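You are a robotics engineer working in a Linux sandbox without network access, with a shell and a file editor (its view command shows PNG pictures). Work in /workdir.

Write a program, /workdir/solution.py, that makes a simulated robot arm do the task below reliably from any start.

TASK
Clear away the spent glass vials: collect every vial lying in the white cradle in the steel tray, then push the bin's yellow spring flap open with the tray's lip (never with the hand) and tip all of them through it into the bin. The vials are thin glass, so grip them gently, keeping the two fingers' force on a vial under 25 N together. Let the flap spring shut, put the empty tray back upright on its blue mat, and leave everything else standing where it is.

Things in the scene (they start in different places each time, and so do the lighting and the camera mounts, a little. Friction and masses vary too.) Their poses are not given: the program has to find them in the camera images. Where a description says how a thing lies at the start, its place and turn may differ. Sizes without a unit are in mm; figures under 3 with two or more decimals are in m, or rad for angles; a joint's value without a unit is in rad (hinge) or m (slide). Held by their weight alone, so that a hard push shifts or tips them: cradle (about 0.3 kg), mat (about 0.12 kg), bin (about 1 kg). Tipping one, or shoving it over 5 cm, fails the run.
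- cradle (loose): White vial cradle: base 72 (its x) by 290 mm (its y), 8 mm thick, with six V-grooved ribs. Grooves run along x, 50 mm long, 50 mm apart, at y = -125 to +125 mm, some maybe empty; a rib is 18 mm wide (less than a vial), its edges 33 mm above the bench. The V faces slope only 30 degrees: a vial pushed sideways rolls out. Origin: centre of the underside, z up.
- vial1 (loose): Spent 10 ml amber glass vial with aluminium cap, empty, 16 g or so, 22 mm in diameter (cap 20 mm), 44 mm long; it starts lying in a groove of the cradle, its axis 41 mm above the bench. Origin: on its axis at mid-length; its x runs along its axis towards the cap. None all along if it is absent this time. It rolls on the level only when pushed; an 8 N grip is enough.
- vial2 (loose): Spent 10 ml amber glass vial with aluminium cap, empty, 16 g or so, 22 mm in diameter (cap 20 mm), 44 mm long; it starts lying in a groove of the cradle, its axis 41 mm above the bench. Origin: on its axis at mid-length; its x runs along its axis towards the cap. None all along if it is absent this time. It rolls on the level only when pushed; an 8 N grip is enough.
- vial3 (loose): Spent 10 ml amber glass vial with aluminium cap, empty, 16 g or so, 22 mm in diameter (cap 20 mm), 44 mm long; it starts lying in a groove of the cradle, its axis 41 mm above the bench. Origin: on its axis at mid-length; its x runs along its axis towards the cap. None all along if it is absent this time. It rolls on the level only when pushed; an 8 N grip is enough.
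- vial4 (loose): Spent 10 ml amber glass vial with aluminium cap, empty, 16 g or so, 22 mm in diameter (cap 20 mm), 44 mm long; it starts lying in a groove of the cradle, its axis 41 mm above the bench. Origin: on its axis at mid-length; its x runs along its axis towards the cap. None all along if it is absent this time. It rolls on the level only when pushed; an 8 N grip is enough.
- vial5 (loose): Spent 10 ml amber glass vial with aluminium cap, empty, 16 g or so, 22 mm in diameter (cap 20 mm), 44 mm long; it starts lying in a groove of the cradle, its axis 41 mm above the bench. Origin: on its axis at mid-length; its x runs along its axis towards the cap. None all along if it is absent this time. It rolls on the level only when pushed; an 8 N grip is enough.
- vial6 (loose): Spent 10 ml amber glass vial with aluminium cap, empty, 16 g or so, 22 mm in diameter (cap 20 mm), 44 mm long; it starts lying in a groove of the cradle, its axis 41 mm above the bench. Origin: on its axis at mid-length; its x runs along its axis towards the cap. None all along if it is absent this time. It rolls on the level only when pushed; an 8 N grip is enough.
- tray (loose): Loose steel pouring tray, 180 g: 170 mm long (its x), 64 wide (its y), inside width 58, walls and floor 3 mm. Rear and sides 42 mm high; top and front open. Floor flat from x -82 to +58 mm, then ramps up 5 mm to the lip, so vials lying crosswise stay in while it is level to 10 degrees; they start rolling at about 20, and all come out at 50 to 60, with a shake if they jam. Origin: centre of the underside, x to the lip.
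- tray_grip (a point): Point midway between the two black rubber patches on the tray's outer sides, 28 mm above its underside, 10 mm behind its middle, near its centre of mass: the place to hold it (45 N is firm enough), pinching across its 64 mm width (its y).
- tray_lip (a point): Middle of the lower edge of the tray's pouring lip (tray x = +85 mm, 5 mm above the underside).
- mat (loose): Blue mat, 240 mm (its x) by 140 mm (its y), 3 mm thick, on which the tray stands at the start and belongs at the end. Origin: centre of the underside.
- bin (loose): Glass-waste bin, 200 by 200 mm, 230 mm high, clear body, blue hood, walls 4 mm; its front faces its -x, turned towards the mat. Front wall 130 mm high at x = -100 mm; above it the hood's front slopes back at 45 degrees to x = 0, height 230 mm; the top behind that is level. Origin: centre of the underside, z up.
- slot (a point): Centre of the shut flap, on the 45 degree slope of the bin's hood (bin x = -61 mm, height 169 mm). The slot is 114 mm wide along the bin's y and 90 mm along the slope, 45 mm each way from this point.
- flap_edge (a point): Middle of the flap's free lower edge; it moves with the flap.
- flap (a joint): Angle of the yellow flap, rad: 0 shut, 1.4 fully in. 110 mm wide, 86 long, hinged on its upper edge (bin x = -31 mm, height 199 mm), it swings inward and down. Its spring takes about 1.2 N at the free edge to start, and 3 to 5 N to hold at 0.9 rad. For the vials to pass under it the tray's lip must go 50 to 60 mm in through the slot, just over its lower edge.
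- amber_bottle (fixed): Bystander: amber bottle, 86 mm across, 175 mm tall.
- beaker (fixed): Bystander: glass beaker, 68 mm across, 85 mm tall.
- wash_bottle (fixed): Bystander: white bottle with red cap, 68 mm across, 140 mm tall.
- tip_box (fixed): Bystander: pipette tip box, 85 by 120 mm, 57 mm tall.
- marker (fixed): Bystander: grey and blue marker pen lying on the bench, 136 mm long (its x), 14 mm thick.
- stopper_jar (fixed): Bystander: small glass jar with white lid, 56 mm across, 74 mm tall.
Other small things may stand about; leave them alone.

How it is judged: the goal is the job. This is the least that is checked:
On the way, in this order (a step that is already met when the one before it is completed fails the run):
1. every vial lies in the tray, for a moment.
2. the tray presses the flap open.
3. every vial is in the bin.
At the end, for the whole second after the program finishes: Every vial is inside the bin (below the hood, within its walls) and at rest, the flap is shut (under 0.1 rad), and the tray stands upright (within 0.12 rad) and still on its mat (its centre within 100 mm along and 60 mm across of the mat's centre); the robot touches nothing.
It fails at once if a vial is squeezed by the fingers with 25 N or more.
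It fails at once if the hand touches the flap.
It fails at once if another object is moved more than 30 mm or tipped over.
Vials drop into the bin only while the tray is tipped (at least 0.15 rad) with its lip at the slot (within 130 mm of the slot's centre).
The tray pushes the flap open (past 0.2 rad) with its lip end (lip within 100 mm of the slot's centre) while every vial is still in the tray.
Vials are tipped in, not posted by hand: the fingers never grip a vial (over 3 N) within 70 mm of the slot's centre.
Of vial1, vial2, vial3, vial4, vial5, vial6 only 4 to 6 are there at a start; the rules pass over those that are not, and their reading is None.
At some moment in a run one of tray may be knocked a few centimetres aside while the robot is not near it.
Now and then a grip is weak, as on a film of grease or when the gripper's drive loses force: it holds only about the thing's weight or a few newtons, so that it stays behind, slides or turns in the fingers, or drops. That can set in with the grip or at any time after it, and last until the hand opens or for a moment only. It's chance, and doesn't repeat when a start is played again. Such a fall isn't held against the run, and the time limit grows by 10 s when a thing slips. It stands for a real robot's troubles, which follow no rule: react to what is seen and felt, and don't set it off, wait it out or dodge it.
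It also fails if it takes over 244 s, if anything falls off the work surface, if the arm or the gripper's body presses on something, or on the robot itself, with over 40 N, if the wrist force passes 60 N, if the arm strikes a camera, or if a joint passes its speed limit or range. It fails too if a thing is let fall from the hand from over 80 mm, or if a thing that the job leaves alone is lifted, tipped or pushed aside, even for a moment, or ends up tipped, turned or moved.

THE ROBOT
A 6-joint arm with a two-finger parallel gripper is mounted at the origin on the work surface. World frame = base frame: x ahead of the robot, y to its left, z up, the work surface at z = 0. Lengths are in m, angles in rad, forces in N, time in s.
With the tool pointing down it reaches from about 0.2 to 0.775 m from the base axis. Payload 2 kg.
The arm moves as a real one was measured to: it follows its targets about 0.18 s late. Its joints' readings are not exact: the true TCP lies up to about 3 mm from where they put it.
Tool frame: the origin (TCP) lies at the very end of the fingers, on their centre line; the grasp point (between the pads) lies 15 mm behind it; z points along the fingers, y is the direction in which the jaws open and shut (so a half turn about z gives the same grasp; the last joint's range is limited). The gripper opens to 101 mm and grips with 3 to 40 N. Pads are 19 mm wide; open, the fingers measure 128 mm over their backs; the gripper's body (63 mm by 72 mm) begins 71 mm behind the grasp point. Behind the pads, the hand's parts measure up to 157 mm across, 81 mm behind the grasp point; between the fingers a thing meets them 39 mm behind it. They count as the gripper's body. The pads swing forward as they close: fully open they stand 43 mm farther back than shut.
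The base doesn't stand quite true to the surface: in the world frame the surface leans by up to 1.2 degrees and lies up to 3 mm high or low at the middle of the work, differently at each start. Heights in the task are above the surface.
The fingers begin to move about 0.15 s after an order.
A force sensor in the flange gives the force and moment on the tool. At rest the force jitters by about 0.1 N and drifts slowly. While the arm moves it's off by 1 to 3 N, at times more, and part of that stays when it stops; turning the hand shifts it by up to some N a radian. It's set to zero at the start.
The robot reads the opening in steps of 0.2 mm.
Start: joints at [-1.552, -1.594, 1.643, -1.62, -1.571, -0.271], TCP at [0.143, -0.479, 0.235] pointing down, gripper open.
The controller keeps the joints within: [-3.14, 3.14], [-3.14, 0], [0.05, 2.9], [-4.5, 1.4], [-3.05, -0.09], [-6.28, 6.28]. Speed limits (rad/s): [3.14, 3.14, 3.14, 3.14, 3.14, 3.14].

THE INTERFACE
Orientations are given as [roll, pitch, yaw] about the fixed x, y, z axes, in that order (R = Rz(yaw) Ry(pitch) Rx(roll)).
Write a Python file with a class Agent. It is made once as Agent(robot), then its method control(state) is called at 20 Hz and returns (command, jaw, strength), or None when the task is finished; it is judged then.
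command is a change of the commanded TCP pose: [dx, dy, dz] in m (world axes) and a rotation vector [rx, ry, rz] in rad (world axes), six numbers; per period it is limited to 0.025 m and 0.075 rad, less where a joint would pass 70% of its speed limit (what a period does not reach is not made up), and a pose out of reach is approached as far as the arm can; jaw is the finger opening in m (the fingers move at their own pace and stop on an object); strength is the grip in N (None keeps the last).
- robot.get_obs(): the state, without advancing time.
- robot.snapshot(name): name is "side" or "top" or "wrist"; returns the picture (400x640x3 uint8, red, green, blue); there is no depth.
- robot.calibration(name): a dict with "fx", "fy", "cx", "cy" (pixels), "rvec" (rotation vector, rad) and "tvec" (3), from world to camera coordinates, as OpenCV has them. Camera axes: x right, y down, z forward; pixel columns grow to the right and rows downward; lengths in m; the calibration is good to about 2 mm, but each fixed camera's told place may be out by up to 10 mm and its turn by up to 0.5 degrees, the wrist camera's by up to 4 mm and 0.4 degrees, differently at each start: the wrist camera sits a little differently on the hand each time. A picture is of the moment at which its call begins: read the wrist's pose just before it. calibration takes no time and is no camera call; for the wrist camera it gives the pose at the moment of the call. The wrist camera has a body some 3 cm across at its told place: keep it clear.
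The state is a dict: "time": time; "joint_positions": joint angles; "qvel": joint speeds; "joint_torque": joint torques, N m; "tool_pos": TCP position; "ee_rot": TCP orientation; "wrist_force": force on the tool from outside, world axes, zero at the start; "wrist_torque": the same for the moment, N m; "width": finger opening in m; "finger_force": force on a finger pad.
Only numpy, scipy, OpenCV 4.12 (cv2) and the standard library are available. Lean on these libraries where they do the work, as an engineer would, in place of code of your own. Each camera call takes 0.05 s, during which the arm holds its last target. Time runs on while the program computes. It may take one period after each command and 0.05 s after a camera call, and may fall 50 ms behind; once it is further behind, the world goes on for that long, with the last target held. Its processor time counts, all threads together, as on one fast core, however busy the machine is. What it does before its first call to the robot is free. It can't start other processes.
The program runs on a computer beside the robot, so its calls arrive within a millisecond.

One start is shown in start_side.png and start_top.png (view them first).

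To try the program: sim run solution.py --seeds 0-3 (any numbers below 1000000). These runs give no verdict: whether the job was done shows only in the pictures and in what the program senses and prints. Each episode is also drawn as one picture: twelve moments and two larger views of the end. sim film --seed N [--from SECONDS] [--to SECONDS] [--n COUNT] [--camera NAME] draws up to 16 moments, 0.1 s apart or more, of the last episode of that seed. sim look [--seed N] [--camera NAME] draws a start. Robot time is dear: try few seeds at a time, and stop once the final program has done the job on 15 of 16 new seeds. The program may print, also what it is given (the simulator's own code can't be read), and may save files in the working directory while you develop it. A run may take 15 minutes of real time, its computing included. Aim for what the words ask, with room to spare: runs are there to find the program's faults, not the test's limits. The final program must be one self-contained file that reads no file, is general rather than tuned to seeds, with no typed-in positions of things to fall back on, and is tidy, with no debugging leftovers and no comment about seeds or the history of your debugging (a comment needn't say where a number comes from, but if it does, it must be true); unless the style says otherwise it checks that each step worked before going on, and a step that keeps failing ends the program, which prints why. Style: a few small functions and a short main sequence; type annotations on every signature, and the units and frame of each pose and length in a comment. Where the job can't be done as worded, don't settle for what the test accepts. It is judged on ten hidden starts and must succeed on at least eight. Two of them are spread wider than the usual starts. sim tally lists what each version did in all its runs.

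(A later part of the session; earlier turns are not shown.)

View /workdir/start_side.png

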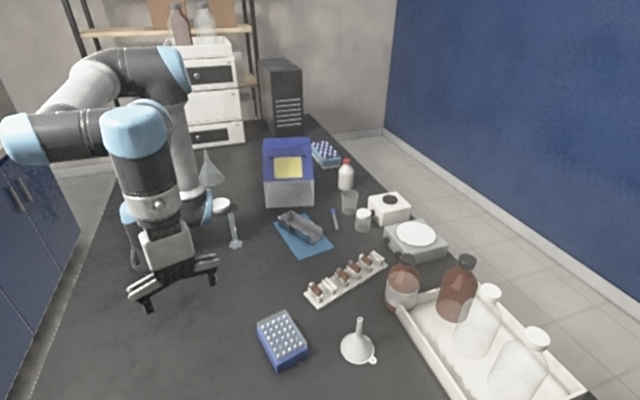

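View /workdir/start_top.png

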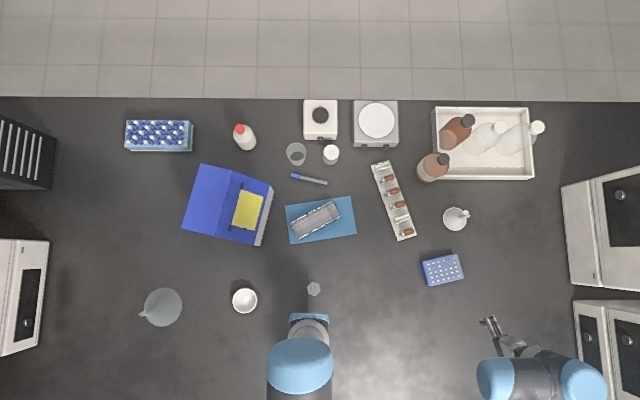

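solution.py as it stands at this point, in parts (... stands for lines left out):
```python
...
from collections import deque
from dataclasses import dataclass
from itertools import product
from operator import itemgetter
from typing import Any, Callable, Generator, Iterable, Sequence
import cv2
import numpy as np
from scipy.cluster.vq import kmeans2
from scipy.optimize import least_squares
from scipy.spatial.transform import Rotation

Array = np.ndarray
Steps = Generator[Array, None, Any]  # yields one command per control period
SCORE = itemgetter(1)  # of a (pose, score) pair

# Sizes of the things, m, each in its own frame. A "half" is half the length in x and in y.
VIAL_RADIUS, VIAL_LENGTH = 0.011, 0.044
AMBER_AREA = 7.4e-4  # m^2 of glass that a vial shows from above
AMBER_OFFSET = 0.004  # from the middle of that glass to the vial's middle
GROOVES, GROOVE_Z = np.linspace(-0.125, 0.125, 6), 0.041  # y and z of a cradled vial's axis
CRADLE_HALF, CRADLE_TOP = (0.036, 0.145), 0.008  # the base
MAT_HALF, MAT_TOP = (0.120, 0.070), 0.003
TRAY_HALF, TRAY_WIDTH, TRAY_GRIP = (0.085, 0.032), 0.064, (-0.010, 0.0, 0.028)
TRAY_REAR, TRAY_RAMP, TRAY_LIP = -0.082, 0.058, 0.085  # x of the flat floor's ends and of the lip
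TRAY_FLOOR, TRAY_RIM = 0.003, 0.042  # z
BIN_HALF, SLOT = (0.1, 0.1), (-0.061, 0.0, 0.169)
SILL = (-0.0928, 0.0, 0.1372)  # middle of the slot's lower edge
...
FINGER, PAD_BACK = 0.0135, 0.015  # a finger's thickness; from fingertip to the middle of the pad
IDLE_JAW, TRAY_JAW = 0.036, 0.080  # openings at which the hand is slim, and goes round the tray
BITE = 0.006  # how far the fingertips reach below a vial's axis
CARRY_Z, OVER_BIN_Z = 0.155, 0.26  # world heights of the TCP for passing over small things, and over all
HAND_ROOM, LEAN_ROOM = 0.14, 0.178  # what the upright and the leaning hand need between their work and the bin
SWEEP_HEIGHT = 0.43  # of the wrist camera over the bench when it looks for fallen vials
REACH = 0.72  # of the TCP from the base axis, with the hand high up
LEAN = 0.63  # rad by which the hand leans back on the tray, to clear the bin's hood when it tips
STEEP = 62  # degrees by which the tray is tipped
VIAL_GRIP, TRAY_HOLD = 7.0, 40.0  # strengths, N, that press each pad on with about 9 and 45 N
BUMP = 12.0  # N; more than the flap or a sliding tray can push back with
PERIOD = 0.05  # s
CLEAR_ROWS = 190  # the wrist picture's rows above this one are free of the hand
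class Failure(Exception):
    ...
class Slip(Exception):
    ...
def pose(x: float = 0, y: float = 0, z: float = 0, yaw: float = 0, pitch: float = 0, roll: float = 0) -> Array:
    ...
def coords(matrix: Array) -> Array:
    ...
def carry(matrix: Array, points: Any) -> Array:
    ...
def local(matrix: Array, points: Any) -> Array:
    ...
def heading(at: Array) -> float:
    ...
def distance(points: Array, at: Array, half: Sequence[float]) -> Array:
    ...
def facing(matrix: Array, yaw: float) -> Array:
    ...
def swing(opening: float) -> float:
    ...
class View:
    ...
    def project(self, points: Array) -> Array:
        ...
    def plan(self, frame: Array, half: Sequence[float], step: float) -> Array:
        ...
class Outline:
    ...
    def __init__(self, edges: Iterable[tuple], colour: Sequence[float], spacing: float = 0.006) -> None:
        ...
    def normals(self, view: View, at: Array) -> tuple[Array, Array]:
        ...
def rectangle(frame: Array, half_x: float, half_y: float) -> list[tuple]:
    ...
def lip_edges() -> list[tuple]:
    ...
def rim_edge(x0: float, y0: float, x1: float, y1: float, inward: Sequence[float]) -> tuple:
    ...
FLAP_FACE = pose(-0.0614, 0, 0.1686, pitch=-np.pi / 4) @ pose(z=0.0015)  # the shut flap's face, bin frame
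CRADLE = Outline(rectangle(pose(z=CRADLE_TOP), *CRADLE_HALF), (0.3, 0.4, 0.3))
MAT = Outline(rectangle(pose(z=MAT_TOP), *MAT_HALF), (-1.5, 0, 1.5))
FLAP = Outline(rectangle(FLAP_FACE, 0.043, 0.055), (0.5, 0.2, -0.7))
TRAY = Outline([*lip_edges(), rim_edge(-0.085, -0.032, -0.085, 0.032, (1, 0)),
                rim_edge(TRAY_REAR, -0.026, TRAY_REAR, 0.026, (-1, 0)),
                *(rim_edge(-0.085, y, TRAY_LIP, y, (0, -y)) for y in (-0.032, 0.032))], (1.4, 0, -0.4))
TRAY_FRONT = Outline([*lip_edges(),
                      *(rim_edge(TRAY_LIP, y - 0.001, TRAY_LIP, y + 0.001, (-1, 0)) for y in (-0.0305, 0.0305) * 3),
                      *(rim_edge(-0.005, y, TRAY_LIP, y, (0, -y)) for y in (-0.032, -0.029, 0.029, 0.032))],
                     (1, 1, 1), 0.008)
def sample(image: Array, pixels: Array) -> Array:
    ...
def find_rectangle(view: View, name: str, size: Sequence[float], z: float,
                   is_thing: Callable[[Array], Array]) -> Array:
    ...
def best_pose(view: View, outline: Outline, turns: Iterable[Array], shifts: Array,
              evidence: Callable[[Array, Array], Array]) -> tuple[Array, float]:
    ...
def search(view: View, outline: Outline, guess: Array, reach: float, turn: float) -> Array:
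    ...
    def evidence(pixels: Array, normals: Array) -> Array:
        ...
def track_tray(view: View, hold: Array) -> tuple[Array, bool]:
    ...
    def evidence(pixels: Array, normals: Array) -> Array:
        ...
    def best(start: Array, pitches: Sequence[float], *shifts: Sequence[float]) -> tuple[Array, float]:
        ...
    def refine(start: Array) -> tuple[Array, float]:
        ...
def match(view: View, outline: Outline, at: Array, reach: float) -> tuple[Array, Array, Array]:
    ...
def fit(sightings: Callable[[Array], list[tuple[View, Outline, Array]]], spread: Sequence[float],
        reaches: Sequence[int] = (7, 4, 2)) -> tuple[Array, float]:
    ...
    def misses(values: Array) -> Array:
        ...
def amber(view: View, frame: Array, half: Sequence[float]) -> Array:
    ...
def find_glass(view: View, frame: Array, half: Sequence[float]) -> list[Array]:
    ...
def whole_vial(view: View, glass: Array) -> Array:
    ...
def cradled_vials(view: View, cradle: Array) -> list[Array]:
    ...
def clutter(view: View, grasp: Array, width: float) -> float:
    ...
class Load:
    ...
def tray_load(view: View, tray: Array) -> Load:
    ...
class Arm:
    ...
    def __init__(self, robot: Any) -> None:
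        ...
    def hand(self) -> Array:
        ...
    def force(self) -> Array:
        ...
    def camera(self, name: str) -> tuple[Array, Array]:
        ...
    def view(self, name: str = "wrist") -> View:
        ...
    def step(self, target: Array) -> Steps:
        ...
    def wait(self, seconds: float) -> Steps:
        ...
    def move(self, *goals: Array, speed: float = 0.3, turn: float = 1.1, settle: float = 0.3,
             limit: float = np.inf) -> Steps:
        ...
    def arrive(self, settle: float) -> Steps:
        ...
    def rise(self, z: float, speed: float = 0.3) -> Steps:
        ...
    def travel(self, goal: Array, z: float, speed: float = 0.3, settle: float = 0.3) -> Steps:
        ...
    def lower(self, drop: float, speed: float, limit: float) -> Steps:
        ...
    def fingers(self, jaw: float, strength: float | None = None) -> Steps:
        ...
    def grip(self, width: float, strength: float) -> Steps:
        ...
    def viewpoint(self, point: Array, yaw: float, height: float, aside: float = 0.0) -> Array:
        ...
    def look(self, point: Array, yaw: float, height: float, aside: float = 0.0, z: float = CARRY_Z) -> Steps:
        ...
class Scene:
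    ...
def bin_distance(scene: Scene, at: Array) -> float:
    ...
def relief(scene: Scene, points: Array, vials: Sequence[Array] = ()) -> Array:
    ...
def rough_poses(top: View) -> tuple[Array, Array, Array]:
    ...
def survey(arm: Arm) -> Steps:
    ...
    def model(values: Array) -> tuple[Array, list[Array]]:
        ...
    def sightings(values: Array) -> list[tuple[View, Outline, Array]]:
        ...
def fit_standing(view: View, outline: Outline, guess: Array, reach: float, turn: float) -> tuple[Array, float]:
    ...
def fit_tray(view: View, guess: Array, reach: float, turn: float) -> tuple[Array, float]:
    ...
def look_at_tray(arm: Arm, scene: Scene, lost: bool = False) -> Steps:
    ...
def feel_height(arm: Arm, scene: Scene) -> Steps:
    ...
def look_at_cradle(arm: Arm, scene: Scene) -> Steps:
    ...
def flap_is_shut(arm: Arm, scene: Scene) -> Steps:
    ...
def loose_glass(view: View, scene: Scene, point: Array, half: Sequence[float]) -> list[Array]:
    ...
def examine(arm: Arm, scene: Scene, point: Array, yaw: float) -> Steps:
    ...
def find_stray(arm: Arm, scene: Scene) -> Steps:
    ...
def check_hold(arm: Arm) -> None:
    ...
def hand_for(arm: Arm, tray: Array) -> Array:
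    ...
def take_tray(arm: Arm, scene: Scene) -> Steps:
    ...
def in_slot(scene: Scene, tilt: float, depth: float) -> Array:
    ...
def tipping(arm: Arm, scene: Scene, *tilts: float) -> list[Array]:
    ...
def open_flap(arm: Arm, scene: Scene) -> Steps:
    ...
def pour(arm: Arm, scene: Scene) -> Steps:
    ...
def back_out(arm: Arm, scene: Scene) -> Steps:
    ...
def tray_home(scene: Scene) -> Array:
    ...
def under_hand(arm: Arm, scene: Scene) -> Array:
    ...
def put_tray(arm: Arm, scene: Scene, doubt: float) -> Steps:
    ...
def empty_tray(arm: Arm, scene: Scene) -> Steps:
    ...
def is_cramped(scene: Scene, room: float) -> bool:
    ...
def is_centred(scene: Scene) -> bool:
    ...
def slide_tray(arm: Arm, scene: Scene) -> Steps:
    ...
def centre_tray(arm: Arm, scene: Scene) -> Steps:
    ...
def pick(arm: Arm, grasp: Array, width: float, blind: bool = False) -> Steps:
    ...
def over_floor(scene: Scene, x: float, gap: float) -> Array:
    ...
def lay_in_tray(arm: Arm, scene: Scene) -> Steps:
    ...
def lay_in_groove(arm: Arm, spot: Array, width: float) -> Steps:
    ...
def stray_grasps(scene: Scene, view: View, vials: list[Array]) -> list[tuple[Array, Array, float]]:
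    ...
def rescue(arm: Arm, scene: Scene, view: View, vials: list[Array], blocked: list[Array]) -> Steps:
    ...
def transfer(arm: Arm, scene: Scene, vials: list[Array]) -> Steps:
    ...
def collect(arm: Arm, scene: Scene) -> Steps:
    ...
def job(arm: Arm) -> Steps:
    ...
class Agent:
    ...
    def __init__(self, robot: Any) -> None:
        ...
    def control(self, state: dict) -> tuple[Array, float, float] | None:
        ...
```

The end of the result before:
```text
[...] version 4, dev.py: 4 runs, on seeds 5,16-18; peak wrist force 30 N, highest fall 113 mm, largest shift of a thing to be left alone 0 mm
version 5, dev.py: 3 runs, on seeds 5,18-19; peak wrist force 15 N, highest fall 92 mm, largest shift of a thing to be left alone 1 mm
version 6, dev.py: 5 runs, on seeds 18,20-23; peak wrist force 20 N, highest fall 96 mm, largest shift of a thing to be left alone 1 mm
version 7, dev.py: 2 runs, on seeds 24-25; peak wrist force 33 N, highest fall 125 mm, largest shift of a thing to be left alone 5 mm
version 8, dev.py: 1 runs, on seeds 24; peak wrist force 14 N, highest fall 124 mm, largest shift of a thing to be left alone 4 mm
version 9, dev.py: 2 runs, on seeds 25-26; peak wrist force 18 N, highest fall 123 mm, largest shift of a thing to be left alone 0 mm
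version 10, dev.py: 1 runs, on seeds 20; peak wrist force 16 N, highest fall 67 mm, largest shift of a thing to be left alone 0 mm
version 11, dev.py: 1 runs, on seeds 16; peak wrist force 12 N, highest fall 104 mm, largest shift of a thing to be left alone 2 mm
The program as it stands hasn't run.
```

```bash
cd /workdir && sed -i 's/^AMBER_AREA = 7.4e-4/AMBER_AREA = 8.0e-4/' solution.py && grep -n AMBER_AREA solution.py && cat t12.py && cat solution.py hook.py > dev.py && sim run dev.py --seeds 27-28
```

```text
25:AMBER_AREA = 8.0e-4  # m^2 of glass that a vial shows from above
317:        size = stats[label, cv2.CC_STAT_AREA] * 1e-6 / AMBER_AREA
368:    return Load(round(mask.sum() * 1e-6 / AMBER_AREA), len(covered) * 0.001, covered.max(initial=TRAY_REAR))
import solution as S
from solution import *
import pickle,glob
from multiprocessing import Pool
L=pickle.load(open('d/run_056a0f4a.pk','rb')); v=L['views'][0]
def run(i):
    im=cv2.imread(f'pics/look_{i}.png')[...,::-1].copy(); sc=[]
    mm=cv2.minMaxLoc
    class C:
        def __getattr__(s,k): return getattr(cv2,k)
        def minMaxLoc(s,*a): r=mm(*a); sc.append(r[1]); return r
    S.cv2=C()
    try: P=rough_poses(View(im,*v[2:5]))
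    except Failure as e: print(i,e); return None
    return np.r_[i,np.reshape(sc,(3,-1)).max(1),np.concatenate([coords(p)[[0,1,3]] for p in P]),distance(P[1][:3,3],P[2],BIN_HALF),local(P[2],P[1][:3,3])[1]]
with Pool(4) as p: R=np.array([r for r in p.map(run,[i for i in range(1,115) if i!=10]) if r is not None])
np.set_printoptions(precision=2,suppress=True,linewidth=170)
print('id | scores | cradle | mat | bin | mat-bin dist, lateral');print(R.min(0));print(R.max(0)); print(R[np.argsort(R[:,1])[:3]],R[np.argsort(R[:,2])[:3]],R[np.argsort(R[:,-2])[:3]],sep='\n')
print([round(float(amber(View(*w[1:5]),fit_tray(View(*w[1:5]),L['scene']['mat']@pose(z=.003),.075,.5)[0]@pose(z=.014),(.095,.03)).sum()*1e-6/AMBER_AREA),2) for w in L['views'] if w[5]=='look' and 30<w[0]<112 and abs(heading(w[3]))<.5])
seed 27: ran (121.93 s, 2.28 s of it while the program computed)
  peaks (forces smoothed over 0.04 s; joint_speed as a share of its limit): {'wrist_N': 15.35, 'joint_speed': 0.53}
  printed:
      14.8 survey (array([ 0.0822, -0.0071,  0.1719]), array([ 0.523, -0.183,  1.858]), array([0.411, 0.128, 1.411]), array([0.417, 0.516, 1.422]))
      17.4 look_at_tray (array([0.4107, 0.1161, 1.4468]), 0, 0.0, -0.082, [1.0, 1.0, 0.69, 0.98, 0.98, 0.77])
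      23.5 look_at_cradle (0.94, array([-0.0002, -0.0002]), 4)
      75.7 look_at_cradle (0.93, array([-0.0002,  0.0001]), 0)
     108.1 look_at_tray (array([0.4106, 0.1284, 1.416 ]), 0, 0.0, -0.082, [0.98, 0.98, 0.78])
     110.7 look_at_cradle (0.93, array([-0.0002,  0.0001]), 0)
     118.3 flap_is_shut (np.True_, 'bin moved', array([ 0.0088, -0.0001]), 1.0)
    The tray is empty on its mat, the flap is shut and no vial is left in sight.
    d/run_05134b81.pk max pad force on vial 9.2
seed 28: ran (155.33 s, 2.03 s of it while the program computed)
  peaks (forces smoothed over 0.04 s; joint_speed as a share of its limit): {'wrist_N': 18.8, 'joint_speed': 0.51}
  printed:
      13.5 survey (array([ 0.08  , -0.0116,  0.1737]), array([ 0.435, -0.329,  1.155]), array([ 0.453, -0.008,  1.764]), array([0.505, 0.371, 1.195]))
      15.8 look_at_tray (array([ 0.4388, -0.0096,  1.5427]), 0, 0.0, -0.082, [1.0, 1.0, 0.79, 0.97, 0.97, 0.78])
      21.5 look_at_cradle (0.97, array([-0.0001, -0.0003]), 6)
      25.2 look_at_tray SLIP it left the fingers
    Missed a vial: it left the fingers.
      29.7 look_at_cradle (0.96, array([-0.0001, -0.0003]), 6)
      47.0 look_at_tray (array([0.3941, 0.0062, 1.5377]), 1, 0.023, -0.007, [0.89, 0.89, 0.69, 0.99, 0.99, 0.77])
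     101.4 look_at_cradle (1.0, array([-0.0002, -0.0004]), 0)
     112.4 look_at_tray (array([ 0.453 , -0.0087,  1.7554]), 6, 0.134, 0.063, [0.99, 0.99, 0.75])
     142.7 look_at_tray (array([ 0.4525, -0.0076,  1.7685]), 0, 0.0, -0.082, [0.97, 0.97, 0.76])
     144.6 look_at_cradle (0.98, array([-0.0002, -0.0005]), 0)
     152.3 flap_is_shut (np.True_, 'bin moved', array([ 0.0008, -0.0002]), 1.0)
    The tray is empty on its mat, the flap is shut and no vial is left in sight.
    d/run_052759d4.pk max pad force on vial 8.7
seed 27 drawn, picture: /workdir/pics/film_24_27.png
seed 28 drawn, picture: /workdir/pics/film_24_28.png
2 run
```

View /workdir/pics/film_24_27.png

View /workdir/pics/film_24_28.png

```bash
cd /workdir && cat > t13.py <<'E'
from solution import *
import pickle,glob
for f in sorted(glob.glob('d/run_*.pk')):
    L=pickle.load(open(f,'rb'))
    out=[]
    for w in L['views']:
        if w[5]=='look' and w[0]>22 and abs(heading(w[3]))<.7:
            v=View(*w[1:5]); t,s=fit_tray(v,L['scene']['mat']@pose(z=.003),.075,.5)
            if s>.8: out.append(round(float(amber(v,t@pose(z=.014),(.095,.03)).sum()*1e-6/AMBER_AREA),2))
    print(f,out)
E
python t13.py
```

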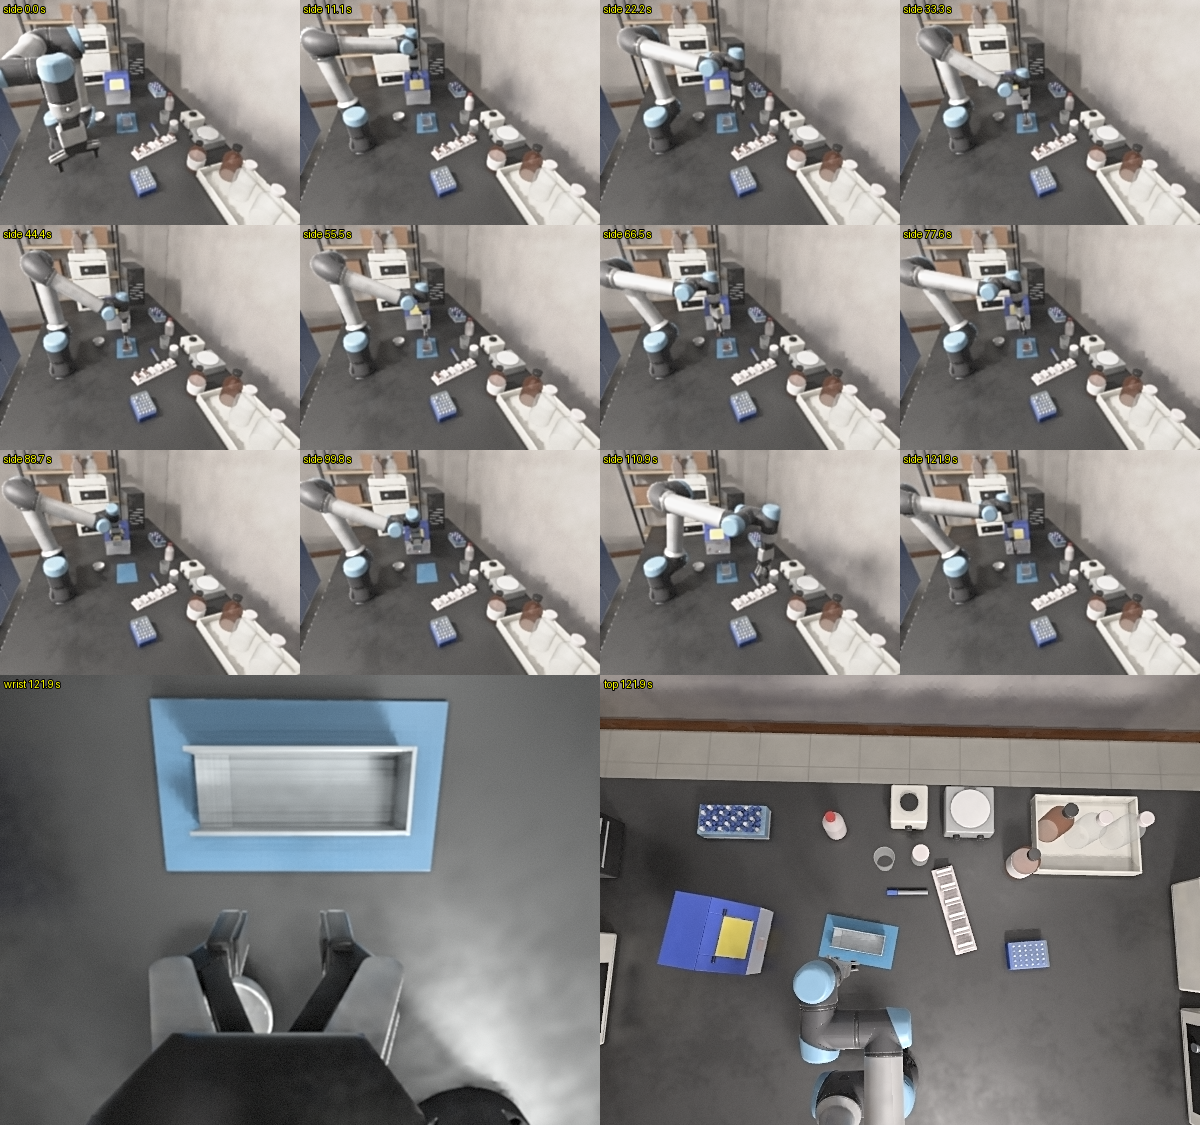

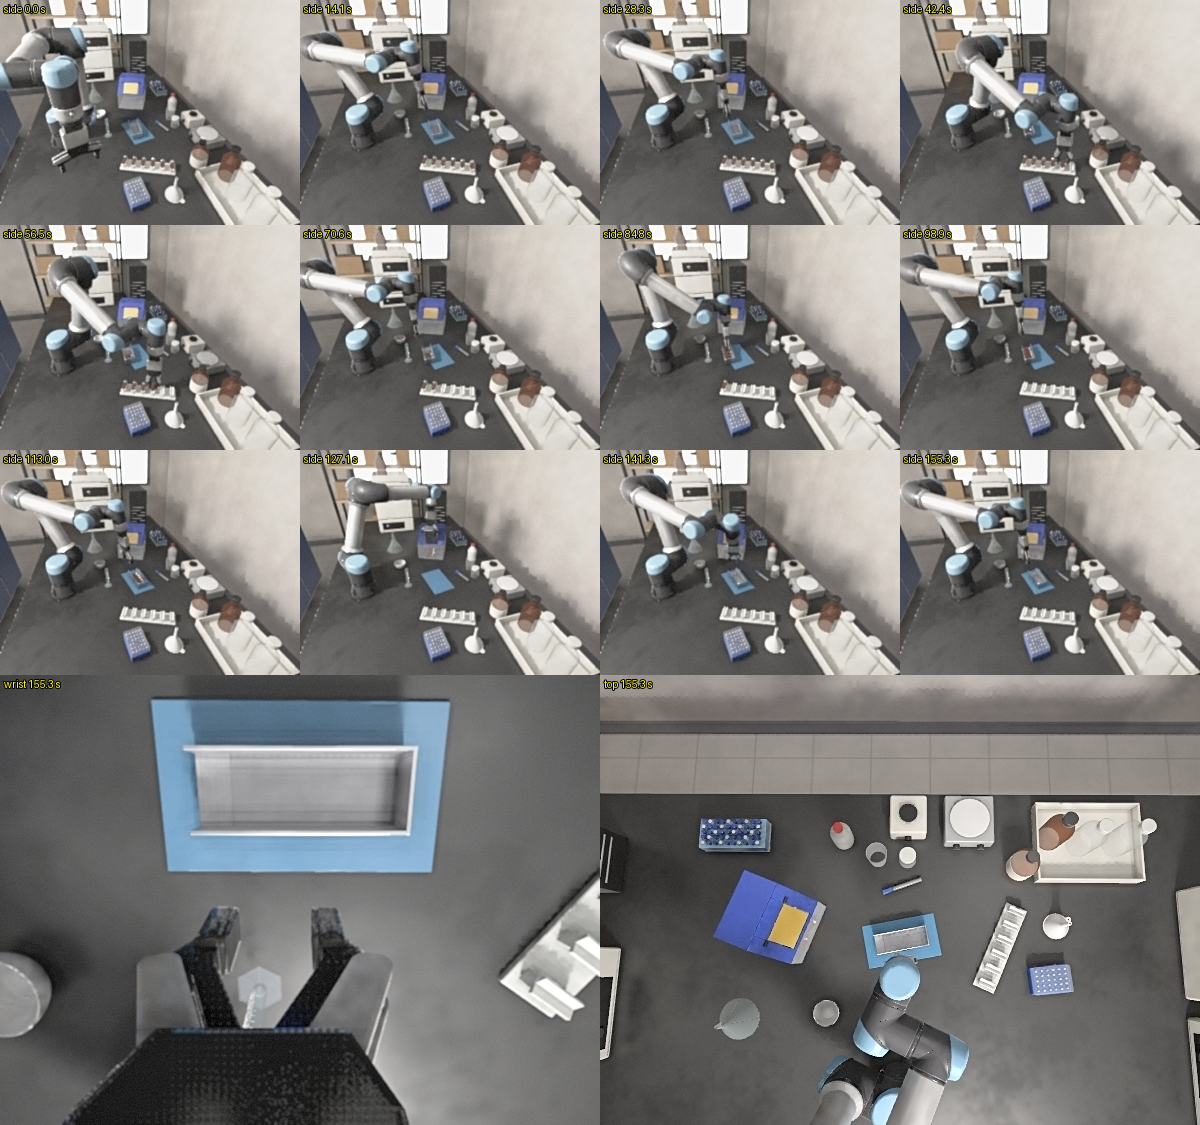

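```text
d/run_05134b81.pk [0.0, 0.9, 1.9, 2.88, 3.83, 3.82, 0.0, 0.0]
d/run_052759d4.pk [0.0, 0.0, 0.98, 0.96, 1.98, 2.98, 3.94, 4.88, 5.88, 5.88, 5.84, 0.0, 0.0]
d/run_056a0f4a.pk [0.0, 0.99, 2.01, 2.97, 3.96, 4.03, 4.02, 4.07, 4.03, 4.0, 4.01, 3.99, 3.99, 0.0, 0.0, 0.0, 0.0]
d/run_0586cb7a.pk [0.0, 0.88, 1.84, 2.81, 3.77, 3.76, 1.43, 1.53, 1.53, 2.48, 2.46, 3.48, 3.44, 0.0, 0.0]
```

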